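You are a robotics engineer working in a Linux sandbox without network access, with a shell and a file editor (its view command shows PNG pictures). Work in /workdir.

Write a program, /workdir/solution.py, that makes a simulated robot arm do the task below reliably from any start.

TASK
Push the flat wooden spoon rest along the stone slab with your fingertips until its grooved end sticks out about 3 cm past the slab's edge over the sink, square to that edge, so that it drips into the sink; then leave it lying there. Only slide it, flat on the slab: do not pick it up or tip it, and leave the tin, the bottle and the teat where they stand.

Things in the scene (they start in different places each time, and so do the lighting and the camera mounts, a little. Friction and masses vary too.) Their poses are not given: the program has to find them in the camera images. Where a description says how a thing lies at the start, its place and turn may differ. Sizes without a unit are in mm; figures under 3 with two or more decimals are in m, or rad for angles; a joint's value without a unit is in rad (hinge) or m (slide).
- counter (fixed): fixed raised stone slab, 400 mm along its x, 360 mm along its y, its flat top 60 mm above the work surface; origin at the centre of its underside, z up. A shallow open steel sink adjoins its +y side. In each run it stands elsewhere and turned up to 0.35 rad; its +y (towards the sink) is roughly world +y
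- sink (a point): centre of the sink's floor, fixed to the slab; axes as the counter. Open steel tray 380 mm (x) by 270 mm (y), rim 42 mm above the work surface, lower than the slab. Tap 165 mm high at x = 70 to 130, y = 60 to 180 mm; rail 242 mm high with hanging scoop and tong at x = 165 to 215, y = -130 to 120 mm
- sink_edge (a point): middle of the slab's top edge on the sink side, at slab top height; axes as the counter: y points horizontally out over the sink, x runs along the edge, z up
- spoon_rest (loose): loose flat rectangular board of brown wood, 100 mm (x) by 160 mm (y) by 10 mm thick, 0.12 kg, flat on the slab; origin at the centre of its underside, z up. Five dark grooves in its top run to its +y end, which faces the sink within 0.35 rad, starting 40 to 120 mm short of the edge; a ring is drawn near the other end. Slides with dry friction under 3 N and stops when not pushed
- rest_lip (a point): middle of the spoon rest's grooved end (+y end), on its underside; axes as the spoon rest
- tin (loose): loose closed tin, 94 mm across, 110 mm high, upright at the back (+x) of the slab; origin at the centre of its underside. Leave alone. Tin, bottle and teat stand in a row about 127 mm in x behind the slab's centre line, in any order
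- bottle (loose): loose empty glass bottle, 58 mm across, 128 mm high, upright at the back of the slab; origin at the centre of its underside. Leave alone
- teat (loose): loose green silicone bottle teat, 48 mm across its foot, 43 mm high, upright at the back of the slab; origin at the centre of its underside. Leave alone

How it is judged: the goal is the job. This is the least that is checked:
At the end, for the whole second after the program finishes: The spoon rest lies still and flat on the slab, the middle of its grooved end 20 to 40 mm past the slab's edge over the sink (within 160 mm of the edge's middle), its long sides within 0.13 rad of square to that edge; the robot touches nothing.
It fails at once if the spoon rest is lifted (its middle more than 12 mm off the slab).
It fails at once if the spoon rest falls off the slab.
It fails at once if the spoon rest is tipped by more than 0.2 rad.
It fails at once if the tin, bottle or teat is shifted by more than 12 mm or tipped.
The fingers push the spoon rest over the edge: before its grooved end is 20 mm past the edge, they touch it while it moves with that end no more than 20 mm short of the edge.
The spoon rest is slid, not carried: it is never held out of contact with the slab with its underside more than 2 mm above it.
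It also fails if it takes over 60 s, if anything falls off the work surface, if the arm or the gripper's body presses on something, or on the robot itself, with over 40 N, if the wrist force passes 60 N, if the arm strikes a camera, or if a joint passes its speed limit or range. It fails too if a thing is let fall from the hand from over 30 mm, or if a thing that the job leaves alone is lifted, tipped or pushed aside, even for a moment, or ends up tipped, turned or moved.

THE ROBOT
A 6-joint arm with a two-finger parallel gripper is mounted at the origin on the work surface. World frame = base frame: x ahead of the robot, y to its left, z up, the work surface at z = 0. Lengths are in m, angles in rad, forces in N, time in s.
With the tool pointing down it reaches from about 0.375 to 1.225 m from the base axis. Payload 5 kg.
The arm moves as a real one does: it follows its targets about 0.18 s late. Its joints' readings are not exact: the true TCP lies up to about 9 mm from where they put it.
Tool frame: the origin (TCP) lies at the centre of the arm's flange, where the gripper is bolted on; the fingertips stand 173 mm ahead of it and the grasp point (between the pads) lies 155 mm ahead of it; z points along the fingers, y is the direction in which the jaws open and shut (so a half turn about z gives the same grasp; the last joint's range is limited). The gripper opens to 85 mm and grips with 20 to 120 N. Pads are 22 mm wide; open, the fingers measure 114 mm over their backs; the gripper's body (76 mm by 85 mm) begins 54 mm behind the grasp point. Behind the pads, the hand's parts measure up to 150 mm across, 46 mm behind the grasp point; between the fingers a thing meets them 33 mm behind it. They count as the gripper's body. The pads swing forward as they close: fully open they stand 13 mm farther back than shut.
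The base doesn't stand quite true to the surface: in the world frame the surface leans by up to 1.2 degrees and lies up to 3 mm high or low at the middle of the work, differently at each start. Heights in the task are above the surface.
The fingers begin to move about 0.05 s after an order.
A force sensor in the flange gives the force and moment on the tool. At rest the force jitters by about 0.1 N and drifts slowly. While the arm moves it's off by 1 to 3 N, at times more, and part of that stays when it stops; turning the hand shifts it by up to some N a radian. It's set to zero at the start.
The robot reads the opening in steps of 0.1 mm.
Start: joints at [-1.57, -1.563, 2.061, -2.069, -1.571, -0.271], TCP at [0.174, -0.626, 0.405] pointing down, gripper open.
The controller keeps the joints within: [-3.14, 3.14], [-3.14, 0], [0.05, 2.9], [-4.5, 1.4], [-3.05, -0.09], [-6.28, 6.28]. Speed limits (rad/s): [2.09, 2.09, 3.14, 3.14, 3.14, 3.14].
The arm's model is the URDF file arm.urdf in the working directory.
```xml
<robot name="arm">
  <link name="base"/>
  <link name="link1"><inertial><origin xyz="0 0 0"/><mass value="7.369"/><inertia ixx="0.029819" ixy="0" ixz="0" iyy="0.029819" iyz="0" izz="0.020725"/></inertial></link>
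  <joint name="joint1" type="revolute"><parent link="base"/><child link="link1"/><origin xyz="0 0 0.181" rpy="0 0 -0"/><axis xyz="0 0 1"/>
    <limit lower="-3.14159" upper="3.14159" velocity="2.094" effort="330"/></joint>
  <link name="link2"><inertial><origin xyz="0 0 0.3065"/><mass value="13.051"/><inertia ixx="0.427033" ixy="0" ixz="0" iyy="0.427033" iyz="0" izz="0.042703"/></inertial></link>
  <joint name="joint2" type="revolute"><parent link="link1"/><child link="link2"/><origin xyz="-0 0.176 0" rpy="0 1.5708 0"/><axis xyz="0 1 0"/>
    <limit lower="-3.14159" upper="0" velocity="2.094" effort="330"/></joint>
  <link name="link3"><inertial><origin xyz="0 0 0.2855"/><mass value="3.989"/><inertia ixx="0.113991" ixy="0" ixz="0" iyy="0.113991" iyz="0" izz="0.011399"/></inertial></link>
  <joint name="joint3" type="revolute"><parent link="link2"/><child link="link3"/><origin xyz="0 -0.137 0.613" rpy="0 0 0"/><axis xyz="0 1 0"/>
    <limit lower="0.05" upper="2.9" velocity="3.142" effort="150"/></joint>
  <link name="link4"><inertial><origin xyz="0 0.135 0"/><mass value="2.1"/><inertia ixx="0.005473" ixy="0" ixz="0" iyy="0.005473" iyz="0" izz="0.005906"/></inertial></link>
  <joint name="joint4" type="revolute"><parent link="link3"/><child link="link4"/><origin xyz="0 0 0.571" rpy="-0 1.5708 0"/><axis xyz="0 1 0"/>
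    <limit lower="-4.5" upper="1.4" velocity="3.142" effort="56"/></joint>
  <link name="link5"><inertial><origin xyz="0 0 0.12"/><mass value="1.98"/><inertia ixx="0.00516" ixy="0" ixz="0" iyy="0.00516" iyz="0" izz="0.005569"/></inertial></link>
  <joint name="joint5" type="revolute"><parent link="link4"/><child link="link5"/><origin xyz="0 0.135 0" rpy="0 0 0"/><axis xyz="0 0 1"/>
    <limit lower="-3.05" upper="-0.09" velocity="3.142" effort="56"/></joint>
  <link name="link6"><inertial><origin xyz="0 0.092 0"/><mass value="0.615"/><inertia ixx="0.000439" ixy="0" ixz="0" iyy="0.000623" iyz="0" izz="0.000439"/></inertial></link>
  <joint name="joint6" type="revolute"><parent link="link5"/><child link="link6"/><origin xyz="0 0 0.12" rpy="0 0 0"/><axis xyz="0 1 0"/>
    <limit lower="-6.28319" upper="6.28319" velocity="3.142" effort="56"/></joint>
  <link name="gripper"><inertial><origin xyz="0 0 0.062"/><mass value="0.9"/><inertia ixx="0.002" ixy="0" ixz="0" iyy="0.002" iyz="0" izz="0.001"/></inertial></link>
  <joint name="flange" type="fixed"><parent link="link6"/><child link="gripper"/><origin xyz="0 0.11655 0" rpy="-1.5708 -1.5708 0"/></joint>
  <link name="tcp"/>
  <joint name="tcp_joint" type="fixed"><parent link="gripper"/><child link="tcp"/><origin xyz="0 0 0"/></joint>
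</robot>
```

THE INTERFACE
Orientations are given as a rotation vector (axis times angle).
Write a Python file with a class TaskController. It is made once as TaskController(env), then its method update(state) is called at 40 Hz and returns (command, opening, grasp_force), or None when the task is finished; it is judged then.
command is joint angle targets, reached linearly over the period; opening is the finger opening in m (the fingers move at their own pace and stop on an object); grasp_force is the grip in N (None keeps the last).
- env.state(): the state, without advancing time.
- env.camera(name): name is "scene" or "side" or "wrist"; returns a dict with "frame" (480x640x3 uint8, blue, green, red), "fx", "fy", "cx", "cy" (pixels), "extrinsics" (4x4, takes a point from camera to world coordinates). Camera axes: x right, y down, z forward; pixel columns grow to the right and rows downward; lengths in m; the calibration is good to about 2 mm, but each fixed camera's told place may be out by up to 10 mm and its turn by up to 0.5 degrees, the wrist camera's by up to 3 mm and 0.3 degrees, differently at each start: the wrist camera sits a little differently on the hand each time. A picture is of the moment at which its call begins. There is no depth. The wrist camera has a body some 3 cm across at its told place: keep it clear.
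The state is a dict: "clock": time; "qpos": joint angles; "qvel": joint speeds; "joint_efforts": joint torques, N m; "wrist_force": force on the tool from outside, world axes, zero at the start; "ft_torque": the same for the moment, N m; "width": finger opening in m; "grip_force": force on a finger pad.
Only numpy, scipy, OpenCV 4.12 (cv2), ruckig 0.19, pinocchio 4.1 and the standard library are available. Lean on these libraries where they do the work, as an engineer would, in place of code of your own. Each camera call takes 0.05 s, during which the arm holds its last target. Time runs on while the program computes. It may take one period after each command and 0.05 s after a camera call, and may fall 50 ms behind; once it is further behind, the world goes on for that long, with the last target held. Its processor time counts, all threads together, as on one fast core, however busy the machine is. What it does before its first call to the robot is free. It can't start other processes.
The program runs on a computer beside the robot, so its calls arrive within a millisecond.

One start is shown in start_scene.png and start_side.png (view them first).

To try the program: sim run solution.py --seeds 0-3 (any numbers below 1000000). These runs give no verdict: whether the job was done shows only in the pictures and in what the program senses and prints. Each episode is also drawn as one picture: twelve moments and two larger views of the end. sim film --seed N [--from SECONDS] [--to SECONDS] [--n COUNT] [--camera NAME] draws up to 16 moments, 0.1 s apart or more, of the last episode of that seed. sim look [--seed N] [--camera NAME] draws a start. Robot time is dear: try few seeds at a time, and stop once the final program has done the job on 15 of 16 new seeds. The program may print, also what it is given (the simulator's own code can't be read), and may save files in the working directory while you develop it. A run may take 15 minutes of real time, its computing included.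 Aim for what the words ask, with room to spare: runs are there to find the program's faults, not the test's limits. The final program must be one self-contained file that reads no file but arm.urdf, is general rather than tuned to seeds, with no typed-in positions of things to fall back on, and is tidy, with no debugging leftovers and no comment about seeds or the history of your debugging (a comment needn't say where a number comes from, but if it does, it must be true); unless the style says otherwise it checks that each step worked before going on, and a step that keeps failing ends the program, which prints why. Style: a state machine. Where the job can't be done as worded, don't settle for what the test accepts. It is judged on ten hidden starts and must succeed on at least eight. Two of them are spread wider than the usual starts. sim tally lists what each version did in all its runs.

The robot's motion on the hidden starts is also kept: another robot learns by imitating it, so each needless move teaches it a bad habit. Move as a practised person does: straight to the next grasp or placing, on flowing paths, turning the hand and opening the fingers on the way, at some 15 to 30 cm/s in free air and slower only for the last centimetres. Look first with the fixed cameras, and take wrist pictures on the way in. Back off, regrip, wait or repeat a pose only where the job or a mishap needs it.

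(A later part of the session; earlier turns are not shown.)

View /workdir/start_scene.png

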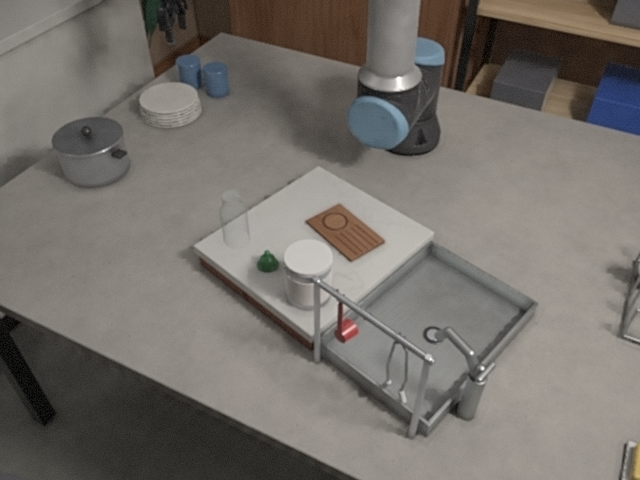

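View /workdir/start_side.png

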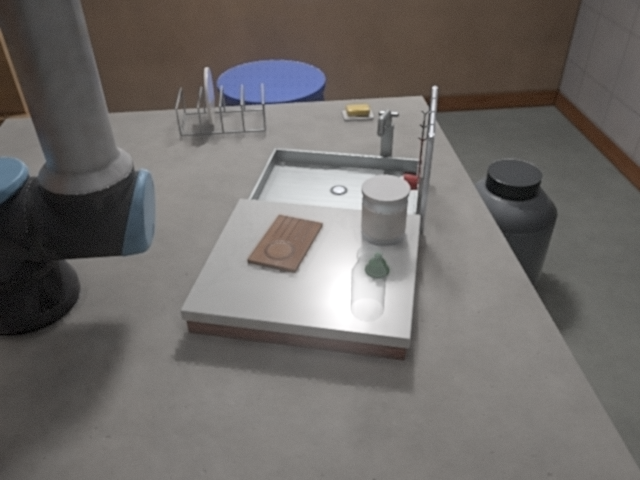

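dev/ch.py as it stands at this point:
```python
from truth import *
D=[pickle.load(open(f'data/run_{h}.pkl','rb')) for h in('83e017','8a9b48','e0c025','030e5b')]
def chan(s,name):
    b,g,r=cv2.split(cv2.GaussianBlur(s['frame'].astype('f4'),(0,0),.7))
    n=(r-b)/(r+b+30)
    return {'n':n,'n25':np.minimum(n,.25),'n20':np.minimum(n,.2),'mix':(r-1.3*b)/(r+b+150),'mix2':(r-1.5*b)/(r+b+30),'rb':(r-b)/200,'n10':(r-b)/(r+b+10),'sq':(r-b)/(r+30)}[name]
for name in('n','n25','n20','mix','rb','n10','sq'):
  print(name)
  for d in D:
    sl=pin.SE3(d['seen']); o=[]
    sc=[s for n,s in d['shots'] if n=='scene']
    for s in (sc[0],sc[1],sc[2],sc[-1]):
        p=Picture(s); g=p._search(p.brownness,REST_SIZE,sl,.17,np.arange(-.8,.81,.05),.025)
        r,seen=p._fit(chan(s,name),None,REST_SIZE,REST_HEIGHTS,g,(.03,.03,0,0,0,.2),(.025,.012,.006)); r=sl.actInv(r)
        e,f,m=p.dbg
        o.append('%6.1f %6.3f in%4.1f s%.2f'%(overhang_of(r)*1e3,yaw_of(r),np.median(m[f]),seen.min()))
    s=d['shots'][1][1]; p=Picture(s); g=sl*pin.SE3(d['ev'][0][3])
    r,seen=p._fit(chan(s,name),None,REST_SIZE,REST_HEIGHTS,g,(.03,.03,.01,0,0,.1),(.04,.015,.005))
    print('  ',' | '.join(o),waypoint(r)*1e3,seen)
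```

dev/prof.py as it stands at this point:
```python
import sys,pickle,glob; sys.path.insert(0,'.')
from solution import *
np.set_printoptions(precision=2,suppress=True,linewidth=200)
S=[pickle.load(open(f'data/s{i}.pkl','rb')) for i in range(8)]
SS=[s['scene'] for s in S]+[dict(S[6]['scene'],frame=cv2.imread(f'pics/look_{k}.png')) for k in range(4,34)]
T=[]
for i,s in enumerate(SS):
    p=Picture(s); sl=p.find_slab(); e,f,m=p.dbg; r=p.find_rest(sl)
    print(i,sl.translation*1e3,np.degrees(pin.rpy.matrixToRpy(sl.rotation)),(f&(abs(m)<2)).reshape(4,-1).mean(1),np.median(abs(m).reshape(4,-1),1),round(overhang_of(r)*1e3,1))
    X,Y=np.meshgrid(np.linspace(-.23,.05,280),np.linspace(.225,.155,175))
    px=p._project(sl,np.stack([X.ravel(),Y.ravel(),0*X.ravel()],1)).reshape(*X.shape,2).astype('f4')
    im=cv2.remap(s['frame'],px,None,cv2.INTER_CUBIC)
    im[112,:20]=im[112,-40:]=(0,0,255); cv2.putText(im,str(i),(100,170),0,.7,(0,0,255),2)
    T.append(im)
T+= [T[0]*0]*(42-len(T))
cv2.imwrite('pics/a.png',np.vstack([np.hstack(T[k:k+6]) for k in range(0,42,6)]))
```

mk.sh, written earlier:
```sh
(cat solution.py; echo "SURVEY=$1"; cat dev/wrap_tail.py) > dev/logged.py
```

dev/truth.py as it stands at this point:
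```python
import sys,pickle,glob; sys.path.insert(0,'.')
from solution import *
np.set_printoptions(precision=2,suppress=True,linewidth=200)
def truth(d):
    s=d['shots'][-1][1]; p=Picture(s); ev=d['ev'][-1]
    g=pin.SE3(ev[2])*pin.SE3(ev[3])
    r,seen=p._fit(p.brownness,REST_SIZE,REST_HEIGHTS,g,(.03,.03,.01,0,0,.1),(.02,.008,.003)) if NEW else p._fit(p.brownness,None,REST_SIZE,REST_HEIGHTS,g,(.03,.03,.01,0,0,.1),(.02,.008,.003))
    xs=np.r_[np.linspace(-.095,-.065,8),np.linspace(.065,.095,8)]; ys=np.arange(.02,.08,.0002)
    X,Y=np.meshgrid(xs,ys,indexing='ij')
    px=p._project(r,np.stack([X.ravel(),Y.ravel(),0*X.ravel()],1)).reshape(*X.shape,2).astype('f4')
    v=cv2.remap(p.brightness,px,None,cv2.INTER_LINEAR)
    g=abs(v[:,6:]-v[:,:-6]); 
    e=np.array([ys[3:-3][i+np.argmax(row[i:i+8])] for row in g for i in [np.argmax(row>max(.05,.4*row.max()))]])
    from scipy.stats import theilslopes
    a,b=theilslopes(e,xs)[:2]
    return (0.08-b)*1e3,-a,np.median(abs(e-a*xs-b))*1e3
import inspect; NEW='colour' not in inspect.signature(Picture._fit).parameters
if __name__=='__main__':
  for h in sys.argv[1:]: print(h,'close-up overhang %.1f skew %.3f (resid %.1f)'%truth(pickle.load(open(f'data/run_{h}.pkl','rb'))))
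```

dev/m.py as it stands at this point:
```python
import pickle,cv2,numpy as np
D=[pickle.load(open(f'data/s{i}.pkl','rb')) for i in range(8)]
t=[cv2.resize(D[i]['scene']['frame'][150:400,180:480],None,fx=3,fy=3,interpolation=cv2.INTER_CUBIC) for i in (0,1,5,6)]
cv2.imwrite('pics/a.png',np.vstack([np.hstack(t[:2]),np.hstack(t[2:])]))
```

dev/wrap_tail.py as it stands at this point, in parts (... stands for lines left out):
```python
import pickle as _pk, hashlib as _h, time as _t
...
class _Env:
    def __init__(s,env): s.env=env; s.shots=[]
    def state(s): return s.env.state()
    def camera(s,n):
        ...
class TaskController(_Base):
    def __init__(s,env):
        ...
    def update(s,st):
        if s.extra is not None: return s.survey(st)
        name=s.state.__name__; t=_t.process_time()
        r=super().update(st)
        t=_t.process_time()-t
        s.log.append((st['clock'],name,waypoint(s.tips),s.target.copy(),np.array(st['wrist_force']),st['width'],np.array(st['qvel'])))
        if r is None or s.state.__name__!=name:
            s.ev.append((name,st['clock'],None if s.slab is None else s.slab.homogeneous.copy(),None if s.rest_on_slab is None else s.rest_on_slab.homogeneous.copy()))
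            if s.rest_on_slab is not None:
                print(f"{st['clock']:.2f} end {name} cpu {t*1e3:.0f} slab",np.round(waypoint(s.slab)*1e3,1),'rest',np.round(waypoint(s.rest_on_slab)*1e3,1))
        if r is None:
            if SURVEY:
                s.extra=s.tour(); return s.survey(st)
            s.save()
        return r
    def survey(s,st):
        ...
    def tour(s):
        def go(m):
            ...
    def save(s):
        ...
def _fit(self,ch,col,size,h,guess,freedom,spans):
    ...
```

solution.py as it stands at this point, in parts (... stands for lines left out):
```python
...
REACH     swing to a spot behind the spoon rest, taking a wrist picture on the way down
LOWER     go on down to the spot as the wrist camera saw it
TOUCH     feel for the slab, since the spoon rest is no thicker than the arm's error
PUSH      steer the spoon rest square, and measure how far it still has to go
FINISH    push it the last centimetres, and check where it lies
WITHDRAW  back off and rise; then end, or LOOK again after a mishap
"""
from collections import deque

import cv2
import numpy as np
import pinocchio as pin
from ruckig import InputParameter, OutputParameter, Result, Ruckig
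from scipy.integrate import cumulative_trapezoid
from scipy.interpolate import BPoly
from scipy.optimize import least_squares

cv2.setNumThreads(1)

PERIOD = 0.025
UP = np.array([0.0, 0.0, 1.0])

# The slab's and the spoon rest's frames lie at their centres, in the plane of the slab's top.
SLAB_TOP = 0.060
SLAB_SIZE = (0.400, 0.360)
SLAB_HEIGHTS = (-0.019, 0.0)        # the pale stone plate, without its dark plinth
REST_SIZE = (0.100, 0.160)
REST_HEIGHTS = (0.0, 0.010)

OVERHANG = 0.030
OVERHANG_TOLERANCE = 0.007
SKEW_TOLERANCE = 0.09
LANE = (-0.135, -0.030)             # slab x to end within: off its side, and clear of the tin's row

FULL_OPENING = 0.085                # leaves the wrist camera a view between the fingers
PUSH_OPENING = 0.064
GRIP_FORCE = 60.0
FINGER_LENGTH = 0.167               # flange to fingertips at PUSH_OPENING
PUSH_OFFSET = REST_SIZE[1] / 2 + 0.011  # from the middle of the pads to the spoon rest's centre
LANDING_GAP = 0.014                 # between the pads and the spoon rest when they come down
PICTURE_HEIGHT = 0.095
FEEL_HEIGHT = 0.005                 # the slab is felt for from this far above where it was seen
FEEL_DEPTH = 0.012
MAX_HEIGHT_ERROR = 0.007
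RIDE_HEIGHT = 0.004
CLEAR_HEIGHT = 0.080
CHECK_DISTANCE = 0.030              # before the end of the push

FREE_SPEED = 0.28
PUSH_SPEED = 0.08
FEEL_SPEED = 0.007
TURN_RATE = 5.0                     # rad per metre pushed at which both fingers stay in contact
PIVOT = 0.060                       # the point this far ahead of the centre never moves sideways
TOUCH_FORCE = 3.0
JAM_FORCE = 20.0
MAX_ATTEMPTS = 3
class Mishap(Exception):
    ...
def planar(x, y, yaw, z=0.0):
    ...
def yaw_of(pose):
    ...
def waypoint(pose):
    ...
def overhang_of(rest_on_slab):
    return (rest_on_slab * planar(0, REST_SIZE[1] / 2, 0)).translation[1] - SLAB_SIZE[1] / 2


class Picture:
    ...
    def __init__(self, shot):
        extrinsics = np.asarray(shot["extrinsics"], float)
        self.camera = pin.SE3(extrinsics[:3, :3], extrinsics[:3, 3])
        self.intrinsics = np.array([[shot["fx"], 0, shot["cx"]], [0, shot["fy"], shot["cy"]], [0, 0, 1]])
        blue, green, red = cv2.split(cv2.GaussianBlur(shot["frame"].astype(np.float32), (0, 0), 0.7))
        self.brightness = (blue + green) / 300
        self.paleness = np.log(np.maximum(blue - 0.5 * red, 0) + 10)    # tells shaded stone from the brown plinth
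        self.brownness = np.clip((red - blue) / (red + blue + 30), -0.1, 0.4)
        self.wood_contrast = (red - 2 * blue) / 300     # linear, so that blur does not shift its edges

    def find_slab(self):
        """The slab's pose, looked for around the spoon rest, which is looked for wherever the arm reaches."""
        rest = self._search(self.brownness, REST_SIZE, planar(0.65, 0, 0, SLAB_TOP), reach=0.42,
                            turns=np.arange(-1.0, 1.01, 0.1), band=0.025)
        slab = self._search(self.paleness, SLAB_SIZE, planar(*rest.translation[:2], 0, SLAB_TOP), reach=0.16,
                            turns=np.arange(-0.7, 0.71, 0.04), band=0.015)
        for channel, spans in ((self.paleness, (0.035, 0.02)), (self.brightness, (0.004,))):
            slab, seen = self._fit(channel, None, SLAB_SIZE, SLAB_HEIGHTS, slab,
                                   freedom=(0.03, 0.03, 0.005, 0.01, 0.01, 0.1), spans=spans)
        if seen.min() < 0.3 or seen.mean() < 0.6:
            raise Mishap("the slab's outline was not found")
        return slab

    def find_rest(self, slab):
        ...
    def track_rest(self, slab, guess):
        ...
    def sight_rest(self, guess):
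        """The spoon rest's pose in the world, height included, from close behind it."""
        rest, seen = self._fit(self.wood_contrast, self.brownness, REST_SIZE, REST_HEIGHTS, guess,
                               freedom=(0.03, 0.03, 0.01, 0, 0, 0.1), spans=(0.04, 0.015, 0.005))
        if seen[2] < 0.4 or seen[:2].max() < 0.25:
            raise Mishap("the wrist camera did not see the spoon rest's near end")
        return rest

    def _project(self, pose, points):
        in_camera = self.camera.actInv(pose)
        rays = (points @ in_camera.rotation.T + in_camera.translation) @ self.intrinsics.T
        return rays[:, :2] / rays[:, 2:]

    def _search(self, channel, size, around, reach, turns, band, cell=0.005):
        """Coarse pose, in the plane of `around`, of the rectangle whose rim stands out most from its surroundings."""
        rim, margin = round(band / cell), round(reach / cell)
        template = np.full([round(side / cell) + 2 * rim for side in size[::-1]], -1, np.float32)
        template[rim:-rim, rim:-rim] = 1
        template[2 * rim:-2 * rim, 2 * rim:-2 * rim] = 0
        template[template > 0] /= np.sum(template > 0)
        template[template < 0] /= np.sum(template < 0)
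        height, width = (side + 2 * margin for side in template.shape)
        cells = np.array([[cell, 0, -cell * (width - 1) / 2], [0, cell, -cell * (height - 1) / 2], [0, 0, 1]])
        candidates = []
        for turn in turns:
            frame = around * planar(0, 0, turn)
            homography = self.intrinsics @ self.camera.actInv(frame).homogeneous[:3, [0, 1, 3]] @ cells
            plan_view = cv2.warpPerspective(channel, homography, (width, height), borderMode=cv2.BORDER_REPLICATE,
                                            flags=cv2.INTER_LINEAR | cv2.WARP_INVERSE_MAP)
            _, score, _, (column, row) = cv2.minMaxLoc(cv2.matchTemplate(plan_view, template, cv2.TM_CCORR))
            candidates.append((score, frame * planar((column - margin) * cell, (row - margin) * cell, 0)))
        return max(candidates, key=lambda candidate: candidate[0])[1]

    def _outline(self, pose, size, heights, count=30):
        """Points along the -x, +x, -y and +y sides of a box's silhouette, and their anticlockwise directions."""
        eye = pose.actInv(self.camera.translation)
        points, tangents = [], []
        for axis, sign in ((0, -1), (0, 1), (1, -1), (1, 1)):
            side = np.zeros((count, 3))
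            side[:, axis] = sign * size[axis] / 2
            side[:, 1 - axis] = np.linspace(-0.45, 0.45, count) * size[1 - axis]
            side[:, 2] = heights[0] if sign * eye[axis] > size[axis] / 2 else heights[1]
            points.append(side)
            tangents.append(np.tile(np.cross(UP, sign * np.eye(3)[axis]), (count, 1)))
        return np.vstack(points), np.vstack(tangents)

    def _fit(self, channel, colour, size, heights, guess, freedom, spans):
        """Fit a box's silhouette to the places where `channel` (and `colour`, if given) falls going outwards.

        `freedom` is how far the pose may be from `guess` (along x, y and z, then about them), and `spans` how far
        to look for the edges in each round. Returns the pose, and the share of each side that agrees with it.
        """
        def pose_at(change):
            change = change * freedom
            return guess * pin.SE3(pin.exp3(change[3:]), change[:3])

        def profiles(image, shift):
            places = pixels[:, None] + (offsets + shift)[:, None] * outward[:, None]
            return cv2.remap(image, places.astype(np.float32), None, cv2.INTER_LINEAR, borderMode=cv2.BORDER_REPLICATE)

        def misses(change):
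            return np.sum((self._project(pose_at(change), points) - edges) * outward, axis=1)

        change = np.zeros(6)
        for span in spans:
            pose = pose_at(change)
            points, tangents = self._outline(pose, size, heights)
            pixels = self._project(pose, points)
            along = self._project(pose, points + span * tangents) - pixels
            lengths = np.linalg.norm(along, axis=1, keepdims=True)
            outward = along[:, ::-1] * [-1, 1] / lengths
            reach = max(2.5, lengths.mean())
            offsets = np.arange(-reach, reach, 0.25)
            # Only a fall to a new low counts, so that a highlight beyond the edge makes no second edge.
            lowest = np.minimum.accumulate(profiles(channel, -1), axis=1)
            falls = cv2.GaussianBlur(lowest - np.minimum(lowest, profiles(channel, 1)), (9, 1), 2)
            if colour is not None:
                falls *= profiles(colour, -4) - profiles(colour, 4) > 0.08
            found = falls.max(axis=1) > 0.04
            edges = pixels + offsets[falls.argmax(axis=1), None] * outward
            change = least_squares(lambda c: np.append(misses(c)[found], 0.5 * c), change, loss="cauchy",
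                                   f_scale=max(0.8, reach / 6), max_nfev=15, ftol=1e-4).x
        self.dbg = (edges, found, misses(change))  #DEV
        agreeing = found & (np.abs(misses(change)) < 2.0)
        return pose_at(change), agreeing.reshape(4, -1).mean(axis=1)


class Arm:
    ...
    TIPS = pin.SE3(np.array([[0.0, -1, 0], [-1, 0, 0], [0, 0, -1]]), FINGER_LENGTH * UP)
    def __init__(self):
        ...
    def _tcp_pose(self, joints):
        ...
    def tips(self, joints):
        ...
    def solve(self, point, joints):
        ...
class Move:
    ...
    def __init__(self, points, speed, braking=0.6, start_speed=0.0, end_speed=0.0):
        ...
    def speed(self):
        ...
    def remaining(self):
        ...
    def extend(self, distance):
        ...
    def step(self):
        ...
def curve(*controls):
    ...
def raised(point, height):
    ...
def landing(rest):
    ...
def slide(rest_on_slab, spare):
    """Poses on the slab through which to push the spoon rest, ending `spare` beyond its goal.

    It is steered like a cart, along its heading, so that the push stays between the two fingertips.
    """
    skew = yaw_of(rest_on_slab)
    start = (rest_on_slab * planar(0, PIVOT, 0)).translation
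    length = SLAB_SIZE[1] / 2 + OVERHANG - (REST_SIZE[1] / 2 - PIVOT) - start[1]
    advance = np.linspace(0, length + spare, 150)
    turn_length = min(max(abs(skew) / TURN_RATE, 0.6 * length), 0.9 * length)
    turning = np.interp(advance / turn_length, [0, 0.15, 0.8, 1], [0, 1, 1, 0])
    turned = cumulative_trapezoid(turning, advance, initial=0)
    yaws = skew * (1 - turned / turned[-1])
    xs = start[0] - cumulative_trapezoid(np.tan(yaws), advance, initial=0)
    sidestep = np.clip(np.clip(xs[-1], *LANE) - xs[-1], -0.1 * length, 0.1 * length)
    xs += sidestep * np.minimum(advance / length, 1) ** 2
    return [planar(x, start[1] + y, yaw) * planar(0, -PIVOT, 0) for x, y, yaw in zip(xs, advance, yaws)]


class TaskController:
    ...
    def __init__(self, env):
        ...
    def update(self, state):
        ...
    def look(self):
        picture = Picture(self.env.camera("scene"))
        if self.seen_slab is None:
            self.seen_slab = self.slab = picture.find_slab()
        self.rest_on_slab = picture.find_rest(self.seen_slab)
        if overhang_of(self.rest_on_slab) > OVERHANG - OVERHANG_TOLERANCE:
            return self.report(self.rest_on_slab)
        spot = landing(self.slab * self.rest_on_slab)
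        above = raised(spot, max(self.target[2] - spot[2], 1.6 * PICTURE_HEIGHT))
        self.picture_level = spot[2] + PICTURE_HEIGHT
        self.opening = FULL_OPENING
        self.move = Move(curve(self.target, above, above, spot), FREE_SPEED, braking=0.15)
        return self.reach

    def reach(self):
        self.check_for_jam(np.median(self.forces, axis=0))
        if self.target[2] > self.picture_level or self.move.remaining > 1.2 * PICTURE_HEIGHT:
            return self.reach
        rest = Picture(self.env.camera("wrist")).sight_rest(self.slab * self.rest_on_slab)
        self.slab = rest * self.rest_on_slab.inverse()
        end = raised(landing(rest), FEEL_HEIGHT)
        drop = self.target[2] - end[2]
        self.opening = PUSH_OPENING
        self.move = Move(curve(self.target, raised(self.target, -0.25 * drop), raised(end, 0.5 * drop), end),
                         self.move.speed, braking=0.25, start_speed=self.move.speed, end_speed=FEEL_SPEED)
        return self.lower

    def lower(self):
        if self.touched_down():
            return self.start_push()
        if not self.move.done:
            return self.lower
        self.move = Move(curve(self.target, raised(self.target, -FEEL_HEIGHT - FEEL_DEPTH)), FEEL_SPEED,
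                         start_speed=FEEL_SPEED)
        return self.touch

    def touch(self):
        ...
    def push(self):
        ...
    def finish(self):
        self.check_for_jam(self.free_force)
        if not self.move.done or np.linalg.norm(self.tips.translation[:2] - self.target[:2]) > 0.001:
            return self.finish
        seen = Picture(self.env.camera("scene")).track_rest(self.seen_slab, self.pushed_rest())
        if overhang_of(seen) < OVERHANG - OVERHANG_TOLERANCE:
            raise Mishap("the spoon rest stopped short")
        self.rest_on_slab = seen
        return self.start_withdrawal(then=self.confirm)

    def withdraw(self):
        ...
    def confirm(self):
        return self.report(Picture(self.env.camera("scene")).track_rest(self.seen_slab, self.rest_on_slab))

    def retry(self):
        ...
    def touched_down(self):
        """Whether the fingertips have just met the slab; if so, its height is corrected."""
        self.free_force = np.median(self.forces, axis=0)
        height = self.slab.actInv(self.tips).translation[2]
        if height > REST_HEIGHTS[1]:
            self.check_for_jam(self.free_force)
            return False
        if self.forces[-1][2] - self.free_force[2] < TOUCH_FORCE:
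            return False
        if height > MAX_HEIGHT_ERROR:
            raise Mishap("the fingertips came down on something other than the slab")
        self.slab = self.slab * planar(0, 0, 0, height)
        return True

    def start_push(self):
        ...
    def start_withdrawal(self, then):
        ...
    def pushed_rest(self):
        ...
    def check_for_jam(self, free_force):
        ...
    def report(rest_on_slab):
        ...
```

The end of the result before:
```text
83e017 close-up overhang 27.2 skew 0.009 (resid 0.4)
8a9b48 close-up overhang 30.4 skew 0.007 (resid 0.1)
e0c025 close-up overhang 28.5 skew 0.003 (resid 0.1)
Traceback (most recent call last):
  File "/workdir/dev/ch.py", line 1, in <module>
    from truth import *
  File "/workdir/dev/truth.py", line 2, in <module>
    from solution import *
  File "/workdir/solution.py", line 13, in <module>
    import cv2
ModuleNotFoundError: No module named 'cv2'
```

```bash
cd /workdir; python3 dev/ch.py
```

```text
n
    -59.9  0.156 in 0.5 s1.00 |  -13.5  0.025 in 0.5 s0.97 |   29.2 -0.002 in 0.3 s0.90 |   30.6  0.008 in 0.4 s0.97 [ 454.01   49.55   60.48 -180.78] [0.7 0.3 1.  0. ]
    -87.5 -0.066 in 0.9 s0.27 |  -14.6  0.011 in 0.2 s0.23 |   29.4  0.001 in 0.2 s0.53 |   31.2 -0.004 in 0.3 s0.50 [614.76  74.75  61.47 250.26] [0.9  0.53 0.77 0.  ]
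    -73.1 -0.309 in 0.8 s1.00 |  -12.3 -0.009 in 0.5 s0.50 |   32.0 -0.004 in 0.2 s0.43 |   32.4 -0.004 in 0.2 s0.87 [ 505.11   33.87   60.57 -601.01] [0.87 0.57 1.   0.  ]
    -89.8 -0.240 in 0.9 s0.00 |  -90.0 -0.238 in 0.9 s0.00 |  -89.9 -0.237 in 0.8 s0.00 |  -89.9 -0.237 in 0.8 s0.00 [ 426.34   32.4    56.29 -186.18] [0.7  0.57 1.   0.  ]
n25
    -59.9  0.156 in 0.5 s1.00 |  -13.5  0.025 in 0.5 s0.97 |   29.2 -0.002 in 0.3 s0.90 |   30.6  0.008 in 0.4 s0.97 [ 454.01   49.55   60.48 -180.78] [0.7 0.3 1.  0. ]
    -87.5 -0.066 in 0.9 s0.27 |  -14.6  0.011 in 0.2 s0.23 |   29.4  0.001 in 0.2 s0.53 |   31.2 -0.004 in 0.3 s0.50 [614.76  74.75  61.47 250.26] [0.9  0.53 0.77 0.  ]
    -73.1 -0.310 in 0.8 s1.00 |  -12.4 -0.010 in 0.4 s0.70 |   32.0 -0.004 in 0.2 s0.43 |   32.4 -0.003 in 0.2 s0.87 [ 505.11   33.87   60.57 -601.01] [0.87 0.57 1.   0.  ]
    -89.8 -0.240 in 0.9 s0.00 |  -90.0 -0.238 in 0.9 s0.00 |  -89.9 -0.237 in 0.8 s0.00 |  -89.9 -0.237 in 0.8 s0.00 [ 426.34   32.4    56.29 -186.18] [0.7  0.57 1.   0.  ]
n20
    -59.9  0.156 in 0.5 s1.00 |  -13.5  0.025 in 0.5 s0.97 |   29.2 -0.003 in 0.3 s0.90 |   30.6  0.008 in 0.4 s0.97 [ 454.01   49.55   60.48 -180.78] [0.7 0.3 1.  0. ]
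    -87.3 -0.062 in 0.8 s0.97 |  -14.4  0.011 in 0.2 s0.70 |   29.3  0.002 in 0.2 s0.93 |   31.0 -0.001 in 0.3 s0.97 [614.76  74.75  61.47 250.26] [0.9  0.53 0.77 0.  ]
    -73.1 -0.312 in 0.5 s1.00 |  -12.2 -0.012 in 0.5 s0.87 |   31.8 -0.003 in 0.1 s0.50 |   32.1 -0.001 in 0.1 s0.97 [ 505.1    33.83   60.6  -601.33] [0.87 0.57 1.   0.  ]
    -89.7 -0.240 in 0.9 s0.00 |  -89.6 -0.236 in 0.6 s0.00 |  -89.6 -0.237 in 0.7 s0.00 |  -89.6 -0.237 in 0.7 s0.00 [ 426.34   32.4    56.29 -186.18] [0.7  0.57 1.   0.  ]
mix
    -59.7  0.151 in 0.5 s1.00 |  -12.9  0.029 in 0.7 s0.70 |   28.7 -0.001 in 0.5 s0.70 |   30.0  0.011 in 0.5 s0.83 [ 454.46   46.5    66.53 -179.8 ] [0.67 0.07 0.93 0.  ]
    -86.9 -0.066 in 0.8 s1.00 |  -14.1  0.012 in 0.3 s0.87 |   29.3  0.008 in 0.3 s0.97 |   31.0 -0.001 in 0.3 s0.90 [615.1   74.41  61.77 245.1 ] [0.7  0.53 0.67 0.  ]
    -73.1 -0.312 in 0.7 s1.00 |  -12.1 -0.011 in 0.5 s0.83 |   32.3 -0.001 in 0.2 s0.40 |   32.6 -0.004 in 0.2 s0.87 [ 505.     33.75   60.83 -600.91] [0.87 0.53 1.   0.  ]
    -89.1 -0.242 in 0.7 s0.03 |  -89.3 -0.238 in 0.6 s0.00 |  -89.5 -0.239 in 0.5 s0.03 |  -89.5 -0.239 in 0.5 s0.03 [ 426.6    33.09   56.9  -189.46] [0.67 0.53 0.   0.  ]
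rb
    -60.1  0.154 in 0.4 s0.00 |  -13.0  0.025 in 0.5 s0.00 |   28.6  0.010 in 0.3 s0.00 |   29.8  0.004 in 0.5 s0.00 [ 453.79   48.95   59.41 -189.57] [0.7 0.3 0.  0. ]
    -87.0 -0.065 in 0.7 s0.97 |  -13.1  0.004 in 0.5 s1.00 |   29.6 -0.001 in 0.5 s1.00 |   30.5 -0.002 in 0.5 s1.00 [629.23  19.62  61.28 244.26] [0.67 0.6  0.   0.43]
    -72.6 -0.310 in 0.5 s0.00 |  -11.5 -0.004 in 0.5 s0.00 |   29.8  0.002 in 0.3 s0.00 |   30.9 -0.000 in 0.3 s0.00 [ 519.61   56.39   60.6  -586.53] [0.77 0.37 0.2  0.  ]
    -87.6 -0.242 in 0.7 s0.00 |  -87.9 -0.241 in 0.7 s0.00 |  -87.9 -0.242 in 0.7 s0.00 |  -87.9 -0.242 in 0.7 s0.00 [ 426.51   33.11   56.51 -188.01] [0.57 0.57 0.   0.  ]
n10
    -59.9  0.154 in 0.5 s1.00 |  -13.5  0.023 in 0.5 s0.93 |   29.3 -0.004 in 0.3 s0.87 |   30.7  0.007 in 0.3 s0.97 [ 453.91   49.62   60.26 -178.7 ] [0.7 0.3 1.  0. ]
    -87.6 -0.066 in 0.9 s0.27 |  -14.7  0.012 in 0.2 s0.23 |   29.4  0.000 in 0.2 s0.40 |   31.3 -0.004 in 0.3 s0.40 [614.7   74.7   61.43 251.52] [0.9  0.57 0.97 0.  ]
    -73.1 -0.310 in 0.8 s1.00 |  -12.4 -0.010 in 0.5 s0.70 |   32.2 -0.004 in 0.2 s0.43 |   32.5 -0.003 in 0.2 s0.87 [ 505.05   33.81   60.54 -600.04] [0.87 0.57 1.   0.  ]
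    -89.8 -0.238 in 1.0 s0.00 |  -90.1 -0.241 in 1.0 s0.00 |  -90.1 -0.237 in 0.8 s0.00 |  -90.1 -0.237 in 0.8 s0.00 [ 426.32   32.3    56.34 -186.08] [0.7 0.6 1.  0. ]
sq
    -59.7  0.152 in 0.5 s1.00 |  -13.2  0.022 in 0.5 s0.93 |   29.5  0.003 in 0.3 s0.83 |   30.8  0.008 in 0.3 s1.00 [ 453.77   49.58   60.74 -177.  ] [0.97 0.27 1.   0.  ]
    -87.0 -0.064 in 0.8 s1.00 |  -14.3  0.012 in 0.2 s0.97 |   29.7  0.001 in 0.1 s0.93 |   31.2  0.000 in 0.3 s1.00 [614.92  74.41  62.05 250.61] [0.93 0.57 1.   0.  ]
    -73.0 -0.313 in 0.6 s1.00 |  -12.0 -0.011 in 0.5 s0.83 |   32.0 -0.001 in 0.1 s0.53 |   32.4 -0.002 in 0.2 s0.97 [ 505.07   33.84   60.72 -601.38] [0.87 0.53 1.   0.  ]
    -88.9 -0.237 in 0.7 s0.00 |  -89.2 -0.238 in 0.6 s0.00 |  -89.2 -0.238 in 0.5 s0.00 |  -89.2 -0.238 in 0.5 s0.00 [ 426.3    32.28   56.41 -185.89] [0.7  0.57 1.   0.  ]
```

```bash
cd /workdir; python3 - <<'E'
s=open('solution.py').read()
def rep(a,b):
    global s
    assert s.count(a)==1,a
    s=s.replace(a,b)
def between(a,b,new):
    global s
    i=s.index(a); j=s.index(b,i); s=s[:i]+new+s[j:]
rep("from collections import deque\n","from collections import deque, namedtuple\nfrom functools import cached_property\n")
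between("# The slab's and","OVERHANG = ",'''# A box's frame lies at its centre, in the plane of the slab's top. `feet` are the heights at which its
# -x, +x, -y and +y faces are seen to end; the slab's pale stone ends on a brown plinth, or behind the sink's rim.
Box = namedtuple("Box", "size top feet")
SLAB = Box(size=(0.400, 0.360), top=0.0, feet=(-0.020, -0.020, -0.020, -0.016))
REST = Box(size=(0.100, 0.160), top=0.010, feet=(0.0, 0.0, 0.0, 0.0))
SLAB_HEIGHT = 0.060

''')
s=s.replace("SLAB_TOP","SLAB_HEIGHT").replace("REST_SIZE[","REST.size[").replace("SLAB_SIZE[","SLAB.size[")
between("        blue, green, red = cv2","    def _project",'''        self.blue, self.green, self.red = cv2.split(cv2.GaussianBlur(shot["frame"].astype(np.float32), (0, 0), 0.7))

    @cached_property
    def brownness(self):
        """High on wood, whether lit or in shadow."""
        return np.clip((self.red - self.blue) / (self.red + 30), -0.2, 0.55)

    def find_slab(self):
        """The slab's pose, looked for around the spoon rest, which is looked for wherever the arm reaches."""
        paleness = np.log(np.maximum(self.blue - 0.5 * self.red, 0) + 10)   # tells shaded stone from the plinth
        brightness = (self.blue + self.green) / 300                         # places an edge without bias
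        rest = self._search(self.brownness, REST, planar(0.65, 0, 0, SLAB_HEIGHT), reach=0.42,
                            turns=np.arange(-1.0, 1.01, 0.1), band=0.025)
        slab = self._search(paleness, SLAB, planar(*rest.translation[:2], 0, SLAB_HEIGHT), reach=0.16,
                            turns=np.arange(-0.7, 0.71, 0.04), band=0.015)
        for channel, spans in ((paleness, (0.035, 0.02)), (brightness, (0.004,))):
            slab, seen = self._fit(channel, SLAB, slab, freedom=(0.03, 0.03, 0.005, 0.01, 0.01, 0.1), spans=spans)
        if seen.min() < 0.3 or seen.mean() < 0.6:
            raise Mishap("the slab's outline was not found")
        return slab

    def find_rest(self, slab):
        """The spoon rest's pose on the slab, wherever it lies there."""
        rest = self._search(self.brownness, REST, slab, reach=0.17, turns=np.arange(-0.8, 0.81, 0.05), band=0.025)
        return self.track_rest(slab, slab.actInv(rest))

    def track_rest(self, slab, guess):
        """The spoon rest's pose on the slab, within 2 cm of a guess."""
        rest, seen = self._fit(self.brownness, REST, slab * guess, freedom=(0.03, 0.03, 0, 0, 0, 0.2),
                               spans=(0.025, 0.012, 0.006))
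        if seen[:2].max() < 0.5 or seen[2:].max() < 0.5 or seen.mean() < 0.4:
            raise Mishap("the spoon rest's outline was not found")
        return slab.actInv(rest)

    def sight_rest(self, guess):
        """The spoon rest's pose in the world from close behind it, and whether its width told its height."""
        rest, seen = self._fit(self.brownness, REST, guess, freedom=(0.03, 0.03, 0.01, 0, 0, 0.1),
                               spans=(0.04, 0.015, 0.005))
        if seen[2] < 0.4 or seen[:2].max() < 0.25:
            raise Mishap("the wrist camera did not see the spoon rest's near end")
        return rest, seen[:2].min() > 0.1

''')
rep("def _search(self, channel, size,","def _search(self, channel, box,")
rep("for side in size[::-1]","for side in box.size[::-1]")
between("    def _outline","        def pose_at",'''    def _outline(self, pose, box, count=40):
        """Points along the -x, +x, -y and +y sides of a box's silhouette, and their anticlockwise directions."""
        eye = pose.actInv(self.camera.translation)
        points, tangents = [], []
        for (axis, sign), foot in zip(((0, -1), (0, 1), (1, -1), (1, 1)), box.feet):
            side = np.zeros((count, 3))
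            side[:, axis] = sign * box.size[axis] / 2
            side[:, 1 - axis] = np.linspace(-0.47, 0.47, count) * box.size[1 - axis]
            side[:, 2] = foot if sign * eye[axis] > box.size[axis] / 2 else box.top
            points.append(side)
            tangents.append(np.tile(np.cross(UP, sign * np.eye(3)[axis]), (count, 1)))
        return np.vstack(points), np.vstack(tangents)

    def _fit(self, channel, box, guess, freedom, spans):
        """Fit a box's silhouette to the places where `channel` falls going outwards.

        `freedom` is how far the pose may be from `guess` (along x, y and z, then about them), and `spans` how far
        to look for the edges in each round. Returns the pose, and the share of each side that agrees with it.
        """
''')
rep("self._outline(pose, size, heights)","self._outline(pose, box)")
rep('''            if colour is not None:
                falls *= profiles(colour, -4) - profiles(colour, 4) > 0.08
''','''            if box is REST:     # where something far darker lies beyond the wood, a finger hides its edge
                falls *= profiles(self.blue, 3) > 0.6 * profiles(self.blue, -3)
''')
rep("f_scale=max(0.8, reach / 6), max_nfev=15, ftol=1e-4","f_scale=max(1.5, reach / 6), max_nfev=25, ftol=1e-4")
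rep("(np.abs(misses(change)) < 2.0)","(np.abs(misses(change)) < 2.5)")
rep("FINGER_LENGTH = 0.167","FINGER_LENGTH = 0.170")
between("FEEL_HEIGHT = ","RIDE_HEIGHT = ",'''FEEL_HEIGHT = 0.005                 # the slab is felt for from this far above where the wrist camera saw it,
BLIND_FEEL_HEIGHT = 0.018           # or from this far if that camera could not tell its height
FEEL_DEPTH = 0.015
''')
rep('''        rest = Picture(self.env.camera("wrist")).sight_rest(self.slab * self.rest_on_slab)
''','''        rest, height_seen = Picture(self.env.camera("wrist")).sight_rest(self.slab * self.rest_on_slab)
        self.feel_height = FEEL_HEIGHT if height_seen else BLIND_FEEL_HEIGHT
''')
rep("raised(landing(rest), FEEL_HEIGHT)","raised(landing(rest), self.feel_height)")
rep("-FEEL_HEIGHT - FEEL_DEPTH","-self.feel_height - FEEL_DEPTH")
rep("if height > REST_HEIGHTS[1]:","if height > self.feel_height + 0.005:")
rep('''        if height > MAX_HEIGHT_ERROR:
            raise Mishap("the fingertips came down on something other than the slab")
''','')
between('''        seen = Picture(self.env.camera("scene")).track_rest(self.seen_slab, self.pushed_rest())''',"        return self.start_withdrawal(then=self.confirm)","")
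rep('''        return self.report(Picture(self.env.camera("scene")).track_rest(self.seen_slab, self.rest_on_slab))
''','''        self.rest_on_slab = Picture(self.env.camera("scene")).find_rest(self.seen_slab)
        if overhang_of(self.rest_on_slab) < OVERHANG - OVERHANG_TOLERANCE:
            raise Mishap("the spoon rest stopped short")
        return self.report(self.rest_on_slab)
''')
open('solution.py','w').write(s)
s=open('dev/wrap_tail.py').read(); s=s[:s.index("_fit0=")]; open('dev/wrap_tail.py','w').write(s)
s=open('dev/truth.py').read()
i=s.index("    r,seen=p._fit"); j=s.index("    xs=")
s=s[:i]+"    r,seen=p._fit(p.brownness,REST,g,(.03,.03,.01,0,0,.1),(.02,.008,.003)); p.brightness=(p.blue+p.green)/300\n"+s[j:]
open('dev/truth.py','w').write(s)
E
cat > dev/ch.py <<'E'
from truth import *
import solution
D=[pickle.load(open(f'data/run_{h}.pkl','rb')) for h in sys.argv[1:]]
for feet in ((.02,.019),(.02,.016),(.02,.014),(.018,.016),(.022,.016)):
  solution.SLAB=SLAB._replace(feet=(-feet[0],)*3+(-feet[1],)); print(feet)
  for d in D:
    sc=[s for n,s in d['shots'] if n=='scene']
    p=Picture(sc[0]); sl=p.find_slab(); r0=p.find_rest(sl); r=Picture(sc[-1]).find_rest(sl)
    p=Picture(d['shots'][1][1]); w,ok=p.sight_rest(sl*r0); e,f,m=p.dbg
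    print('  %.1f vs %.1f'%(overhang_of(r)*1e3,truth(d)[0]),'z',round(sl.translation[2]*1e3),np.degrees(pin.rpy.matrixToRpy(sl.rotation))[:2],'was',np.degrees(pin.rpy.matrixToRpy(d['seen'][:3,:3]))[:2],waypoint(w)*1e3,ok,(f&(abs(m)<2.5)).reshape(4,-1).mean(1))
E
python3 dev/ch.py 83e017 8a9b48 e0c025 030e5b; python3 dev/prof.py | awk '{print $NF}' | xargs
```

```text
(0.02, 0.019)
  30.7 vs 27.7 z 69 [1.37 1.11] was [1.37 1.15] [ 453.91   49.65   60.38 -180.02] True [0.75 0.33 1.   0.  ]
  31.1 vs 30.5 z 51 [0.57 1.05] was [0.58 1.22] [614.87  74.48  61.9  250.53] True [0.95 0.55 1.   0.  ]
  32.0 vs 28.8 z 50 [1.69 0.38] was [1.74 0.46] [ 505.03   33.81   60.85 -601.32] True [0.88 0.55 1.   0.  ]
  -89.1 vs 59.0 z 52 [ 0.48 -0.92] was [ 0.55 -0.8 ] [ 426.27   32.2    56.47 -185.8 ] True [0.68 0.55 1.   0.  ]
(0.02, 0.016)
  29.2 vs 27.7 z 71 [1.15 0.92] was [1.37 1.15] [ 453.9    49.53   60.3  -180.52] True [0.72 0.33 1.   0.  ]
  31.1 vs 30.5 z 51 [0.57 1.05] was [0.58 1.22] [614.87  74.48  61.9  250.53] True [0.95 0.55 1.   0.  ]
  30.4 vs 28.8 z 52 [1.48 0.19] was [1.74 0.46] [ 505.03   33.75   60.8  -602.19] True [0.88 0.55 1.   0.  ]
  -89.4 vs 59.0 z 54 [ 0.43 -1.01] was [ 0.55 -0.8 ] [ 426.29   32.19   56.48 -186.25] True [0.68 0.55 1.   0.  ]
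(0.02, 0.014)
  28.2 vs 27.7 z 73 [1.09 0.74] was [1.37 1.15] [ 453.91   49.5    60.24 -181.06] True [0.72 0.33 1.   0.  ]
  31.1 vs 30.5 z 51 [0.57 1.05] was [0.58 1.22] [614.87  74.48  61.9  250.53] True [0.95 0.55 1.   0.  ]
  29.5 vs 28.8 z 54 [1.4  0.06] was [1.74 0.46] [ 505.04   33.74   60.77 -602.84] True [0.88 0.55 1.   0.  ]
  -89.7 vs 59.0 z 55 [ 0.43 -1.09] was [ 0.55 -0.8 ] [ 426.29   32.17   56.53 -186.56] True [0.68 0.55 1.   0.  ]
(0.018, 0.016)
  29.2 vs 27.7 z 72 [1.22 1.03] was [1.37 1.15] [ 453.89   49.59   60.3  -180.12] True [0.72 0.33 1.   0.  ]
  31.2 vs 30.5 z 51 [0.61 1.25] was [0.58 1.22] [614.86  74.47  61.95 251.  ] True [0.95 0.55 1.   0.  ]
  30.5 vs 28.8 z 53 [1.58 0.32] was [1.74 0.46] [ 505.03   33.79   60.81 -601.39] True [0.88 0.55 1.   0.  ]
  -89.4 vs 59.0 z 54 [ 0.54 -0.78] was [ 0.55 -0.8 ] [ 426.27   32.24   56.43 -185.43] True [0.68 0.55 1.   0.  ]
(0.022, 0.016)
  29.2 vs 27.7 z 70 [1.09 0.8 ] was [1.37 1.15] [ 453.9    49.52   60.2  -180.72] True [0.72 0.33 1.   0.  ]
  31.2 vs 30.5 z 51 [0.57 0.85] was [0.58 1.22] [614.89  74.49  61.91 249.77] True [0.95 0.57 1.   0.  ]
  30.4 vs 28.8 z 51 [1.4  0.09] was [1.74 0.46] [ 505.03   33.72   60.81 -602.73] True [0.88 0.55 1.   0.  ]
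  -89.5 vs 59.0 z 54 [ 0.4  -1.23] was [ 0.55 -0.8 ] [ 426.31   32.15   56.6  -187.1 ] True [0.68 0.55 1.   0.  ]
-60.8 -86.8 -74.0 -89.2 -91.6 -92.2 -74.9 -65.4 -107.0 -61.4 -100.1 -62.5 -81.7 -102.7 -111.8 -89.6 -80.5 -71.1 -111.9 -59.0 -58.8 -64.4 -82.1 -101.7 -82.4 -68.1 -95.7 -109.6 -64.6 -110.3 -57.4 -90.3 -71.4 -114.9 -85.4 -88.9 -108.5 -68.3
```

```bash
cd /workdir; sed -i 's/-0.020, -0.016))/-0.020, -0.015))/' solution.py; cat > dev/z.py <<'E'
from truth import *
T=[]
for h in sys.argv[1:]:
    d=pickle.load(open(f'data/run_{h}.pkl','rb')); sh=d['shots']
    p=Picture(sh[0][1]); sl=p.find_slab(); r=p.find_rest(sl)
    p=Picture(sh[1][1]); w,ok=p.sight_rest(sl*r); e,f,m=p.dbg; z=3
    print(h,waypoint(w)*1e3,ok,(f&(abs(m)<2.5)).reshape(4,-1).mean(1))
    im=cv2.resize(cv2.convertScaleAbs(sh[1][1]['frame'],alpha=1.6),None,fx=z,fy=z,interpolation=cv2.INTER_CUBIC)
    for q,a,b in zip(e,f,m):
        if a: cv2.circle(im,tuple(np.round((q+.5)*z-.5).astype(int)),2,(0,255,0) if abs(b)<1 else (0,0,255),-1)
    T.append(im[720:,540:1440])
cv2.imwrite('pics/a.png',np.vstack([np.hstack(T[k:k+2]) for k in range(0,len(T),2)]))
E
python3 dev/z.py 83e017 8a9b48
```

View /workdir/pics/a.png

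```text
83e017 [ 453.9    49.53   60.25 -180.73] True [0.72 0.33 1.   0.  ]
8a9b48 [614.87  74.48  61.9  250.53] True [0.95 0.55 1.   0.  ]
```

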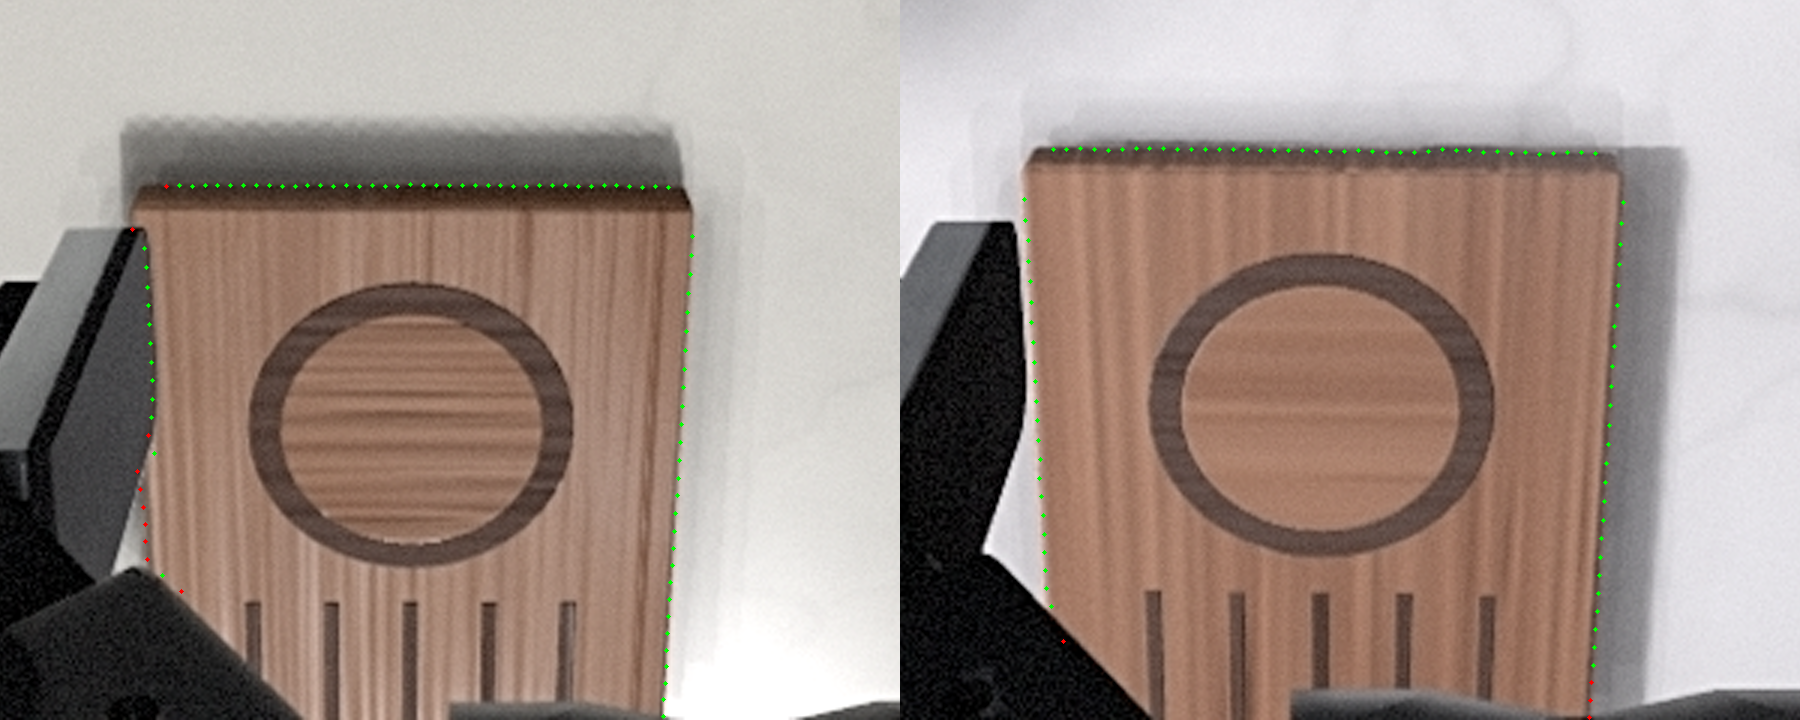

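```bash
cd /workdir; python3 - <<'E'
s=open('solution.py').read()
def rep(a,b):
    global s
    assert s.count(a)==1,a
    s=s.replace(a,b)
def between(a,b,new):
    global s
    i=s.index(a); j=s.index(b,i); s=s[:i]+new+s[j:]
between("            if box is REST:","            found =","")
between("    def sight_rest","        if seen[2] <",'''    def sight_rest(self, guess, tips):
        """The spoon rest's pose in the world as seen past the open fingers, and whether its width told its height."""
        corners = self._project(tips, np.array([OPEN_PAD_CORNER * [side, 1, 1] for side in (-1, 1)]))
        (left, top), right = corners.min(axis=0), corners[:, 0].max()

        def clear_of_fingers(pixels):
            return (pixels[:, 1] < top) | ((pixels[:, 0] > left) & (pixels[:, 0] < right))

        rest, seen = self._fit(self.brownness, REST, guess, freedom=(0.03, 0.03, 0.01, 0, 0, 0.1),
                               spans=(0.04, 0.015, 0.005), trusted=clear_of_fingers)
''')
rep("seen[:2].min() > 0.1","seen[:2].min() > 0.07")
rep("def _fit(self, channel, box, guess, freedom, spans):","def _fit(self, channel, box, guess, freedom, spans, trusted=lambda pixels: True):")
rep('''            found = falls.max(axis=1) > 0.04
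            edges = pixels + offsets[falls.argmax(axis=1), None] * outward
''','''            edges = pixels + offsets[falls.argmax(axis=1), None] * outward
            found = (falls.max(axis=1) > 0.04) & trusted(edges)
''')
rep("PUSH_OPENING = 0.064\n","OPEN_PAD_CORNER = np.array([0.038, -0.015, 0.010])  # from the tips' frame, with room for the camera's error\nPUSH_OPENING = 0.064\n")
rep('''        rest, height_seen = Picture(self.env.camera("wrist")).sight_rest(self.slab * self.rest_on_slab)
''','''        picture = Picture(self.env.camera("wrist"))
        rest, height_seen = picture.sight_rest(self.slab * self.rest_on_slab, self.tips)
''')
rep("curve(self.target, above, above, spot)","curve(self.target, above, above, above, spot)")
open('solution.py','w').write(s)
s=open('dev/z.py').read()
s=s.replace("w,ok=p.sight_rest(sl*r)","t=[l for l in d['log'] if l[1]=='reach'][-1][2]; w,ok=p.sight_rest(sl*r,planar(t[0],t[1],t[3],t[2]+float(__import__('os').environ.get('DZ',0))))")
open('dev/z.py','w').write(s)
E
DZ=-0.003 python3 dev/z.py 83e017 8a9b48; sed -i "s/print(f\"{st\['clock'\]:.2f} end/if name in('look','reach','lower','touch','push','confirm'): print(f\"{st['clock']:.2f} end/" dev/wrap_tail.py; sed -i "s/'rest',np.round/getattr(s,'feel_height',''),'rest',np.round/" dev/wrap_tail.py; sh dev/mk.sh 1; sim run dev/logged.py --seeds 3-7 | tee dev/out.txt; python3 dev/truth.py $(awk '/ log /{print $2}' dev/out.txt)
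```

```text
83e017 [ 445.58   91.44  -25.37 -183.97] False [1.   0.05 1.   0.  ]
8a9b48 [601.46  91.12  17.38 246.3 ] True [1.   0.17 1.   0.  ]
seed 3: ran (13.45 s)
  peaks (forces smoothed over 0.04 s; joint_speed as a share of its limit): {'wrist_N': 20.55, 'joint_speed': 0.32}
  printed:
    0.00 end look cpu 82 slab [514.6  26.5  54.1  55.5]  rest [ -89.2   12.9   -0.  -234.8]
    2.83 end reach cpu 21 slab [516.1  23.4  58.1  47.1] 0.005 rest [ -89.2   12.9   -0.  -234.8]
    3.73 end lower cpu 0 slab [516.1  23.4  58.1  47.1] 0.005 rest [ -89.2   12.9   -0.  -234.8]
    4.60 end touch cpu 1 slab [516.1  23.4  58.2  47.1] 0.005 rest [ -89.2   12.9   -0.  -234.8]
    6.22 end push cpu 10 slab [516.1  23.4  58.2  47.1] 0.005 rest [ -89.2   12.9   -0.  -234.8]
    done: the spoon rest overhangs by 30.4 mm, +0.009 rad off square
    7.95 end confirm cpu 16 slab [516.1  23.4  58.2  47.1] 0.005 rest [-67.3 130.4  -0.    9.2]
    SURVEY slab height at end vs plane: -0.1 mm tilt [ 0.43 -1.04]
    log 030e5b
seed 4: ran (13.25 s)
  peaks (forces smoothed over 0.04 s; joint_speed as a share of its limit): {'wrist_N': 19.85, 'joint_speed': 0.3}
  printed:
    0.00 end look cpu 80 slab [ 596.4  -28.6   72.9 -292.7]  rest [ -68.9   10.1    0.  -225.5]
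    2.80 end reach cpu 20 slab [ 602.9  -34.2   62.8 -296.3] 0.005 rest [ -68.9   10.1    0.  -225.5]
    3.77 end lower cpu 0 slab [ 602.9  -34.2   62.8 -296.3] 0.005 rest [ -68.9   10.1    0.  -225.5]
    4.40 end touch cpu 0 slab [ 602.9  -34.2   64.6 -296.3] 0.005 rest [ -68.9   10.1    0.  -225.5]
    6.05 end push cpu 16 slab [ 602.9  -34.2   64.6 -296.3] 0.005 rest [ -68.9   10.1    0.  -225.5]
    done: the spoon rest overhangs by 31.7 mm, +0.005 rad off square
    7.75 end confirm cpu 24 slab [ 602.9  -34.2   64.6 -296.3] 0.005 rest [-49.5 131.7   0.    4.6]
    SURVEY slab height at end vs plane: -0.0 mm tilt [-0.24  0.82]
    log b44efa
seed 5: ran (13.75 s)
  peaks (forces smoothed over 0.04 s; joint_speed as a share of its limit): {'wrist_N': 24.12, 'joint_speed': 0.37}
  printed:
    0.00 end look cpu 75 slab [ 527.8   99.8   64.1 -148.8]  rest [ -89.4   11.5   -0.  -315.6]
    3.10 end reach cpu 26 slab [ 530.7  100.4   60.7 -160.1] 0.005 rest [ -89.4   11.5   -0.  -315.6]
    4.03 end lower cpu 0 slab [ 530.7  100.4   60.7 -160.1] 0.005 rest [ -89.4   11.5   -0.  -315.6]
    4.88 end touch cpu 0 slab [ 530.7  100.4   61.  -160.1] 0.005 rest [ -89.4   11.5   -0.  -315.6]
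    6.62 end push cpu 15 slab [ 530.7  100.4   61.  -160.1] 0.005 rest [ -89.4   11.5   -0.  -315.6]
    done: the spoon rest overhangs by 29.9 mm, -0.004 rad off square
    8.35 end confirm cpu 16 slab [ 530.7  100.4   61.  -160.1] 0.005 rest [-60.2 129.9  -0.   -3.8]
    SURVEY slab height at end vs plane: 0.7 mm tilt [1.03 0.63]
    log 452776
seed 6: ran (13.62 s)
  peaks (forces smoothed over 0.04 s; joint_speed as a share of its limit): {'wrist_N': 20.31, 'joint_speed': 0.29}
  printed:
    0.00 end look cpu 74 slab [586.1   8.   62.2 -86.6]  rest [ -56.3   25.5    0.  -115.5]
    2.98 end reach cpu 24 slab [582.8   5.7  66.4 -94.7] 0.005 rest [ -56.3   25.5    0.  -115.5]
    3.85 end lower cpu 0 slab [582.8   5.7  66.4 -94.7] 0.005 rest [ -56.3   25.5    0.  -115.5]
    5.00 end touch cpu 0 slab [582.8   5.7  64.6 -94.7] 0.005 rest [ -56.3   25.5    0.  -115.5]
    6.38 end push cpu 13 slab [582.8   5.7  64.6 -94.7] 0.005 rest [ -56.3   25.5    0.  -115.5]
    done: the spoon rest overhangs by 30.3 mm, +0.003 rad off square
    8.05 end confirm cpu 23 slab [582.8   5.7  64.6 -94.7] 0.005 rest [-46.7 130.3   0.    3.3]
    SURVEY slab height at end vs plane: -0.6 mm tilt [0.52 1.03]
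    log 4a94c8
seed 7: stopped at 3.64 s: the force at the wrist passed 60 N (3.64 s)
  peaks (forces smoothed over 0.04 s; joint_speed as a share of its limit): {'wrist_N': 63.09, 'joint_speed': 0.32}
  printed:
    0.00 end look cpu 69 slab [ 503.8    1.2   64.3 -200.6]  rest [-81.2  36.1  -0.  221.8]
    2.88 end reach cpu 17 slab [ 504.7   11.6    5.5 -191.9] 0.005 rest [-81.2  36.1  -0.  221.8]
    attempt 1 failed: the hand met something that does not yield
    3.62 end lower cpu 0 slab [ 504.7   11.6    5.5 -191.9] 0.005 rest [-81.2  36.1  -0.  221.8]
seed 3 drawn, picture: /workdir/pics/film_19_3.png
seed 4 drawn, picture: /workdir/pics/film_19_4.png
seed 5 drawn, picture: /workdir/pics/film_19_5.png
seed 6 drawn, picture: /workdir/pics/film_19_6.png
seed 7 drawn, picture: /workdir/pics/film_19_7.png
5 run
030e5b close-up overhang 31.6 skew -0.007 (resid 0.1)
b44efa close-up overhang 31.6 skew -0.000 (resid 0.0)
452776 close-up overhang 29.8 skew -0.006 (resid 0.1)
4a94c8 close-up overhang 29.7 skew 0.003 (resid 0.0)
```

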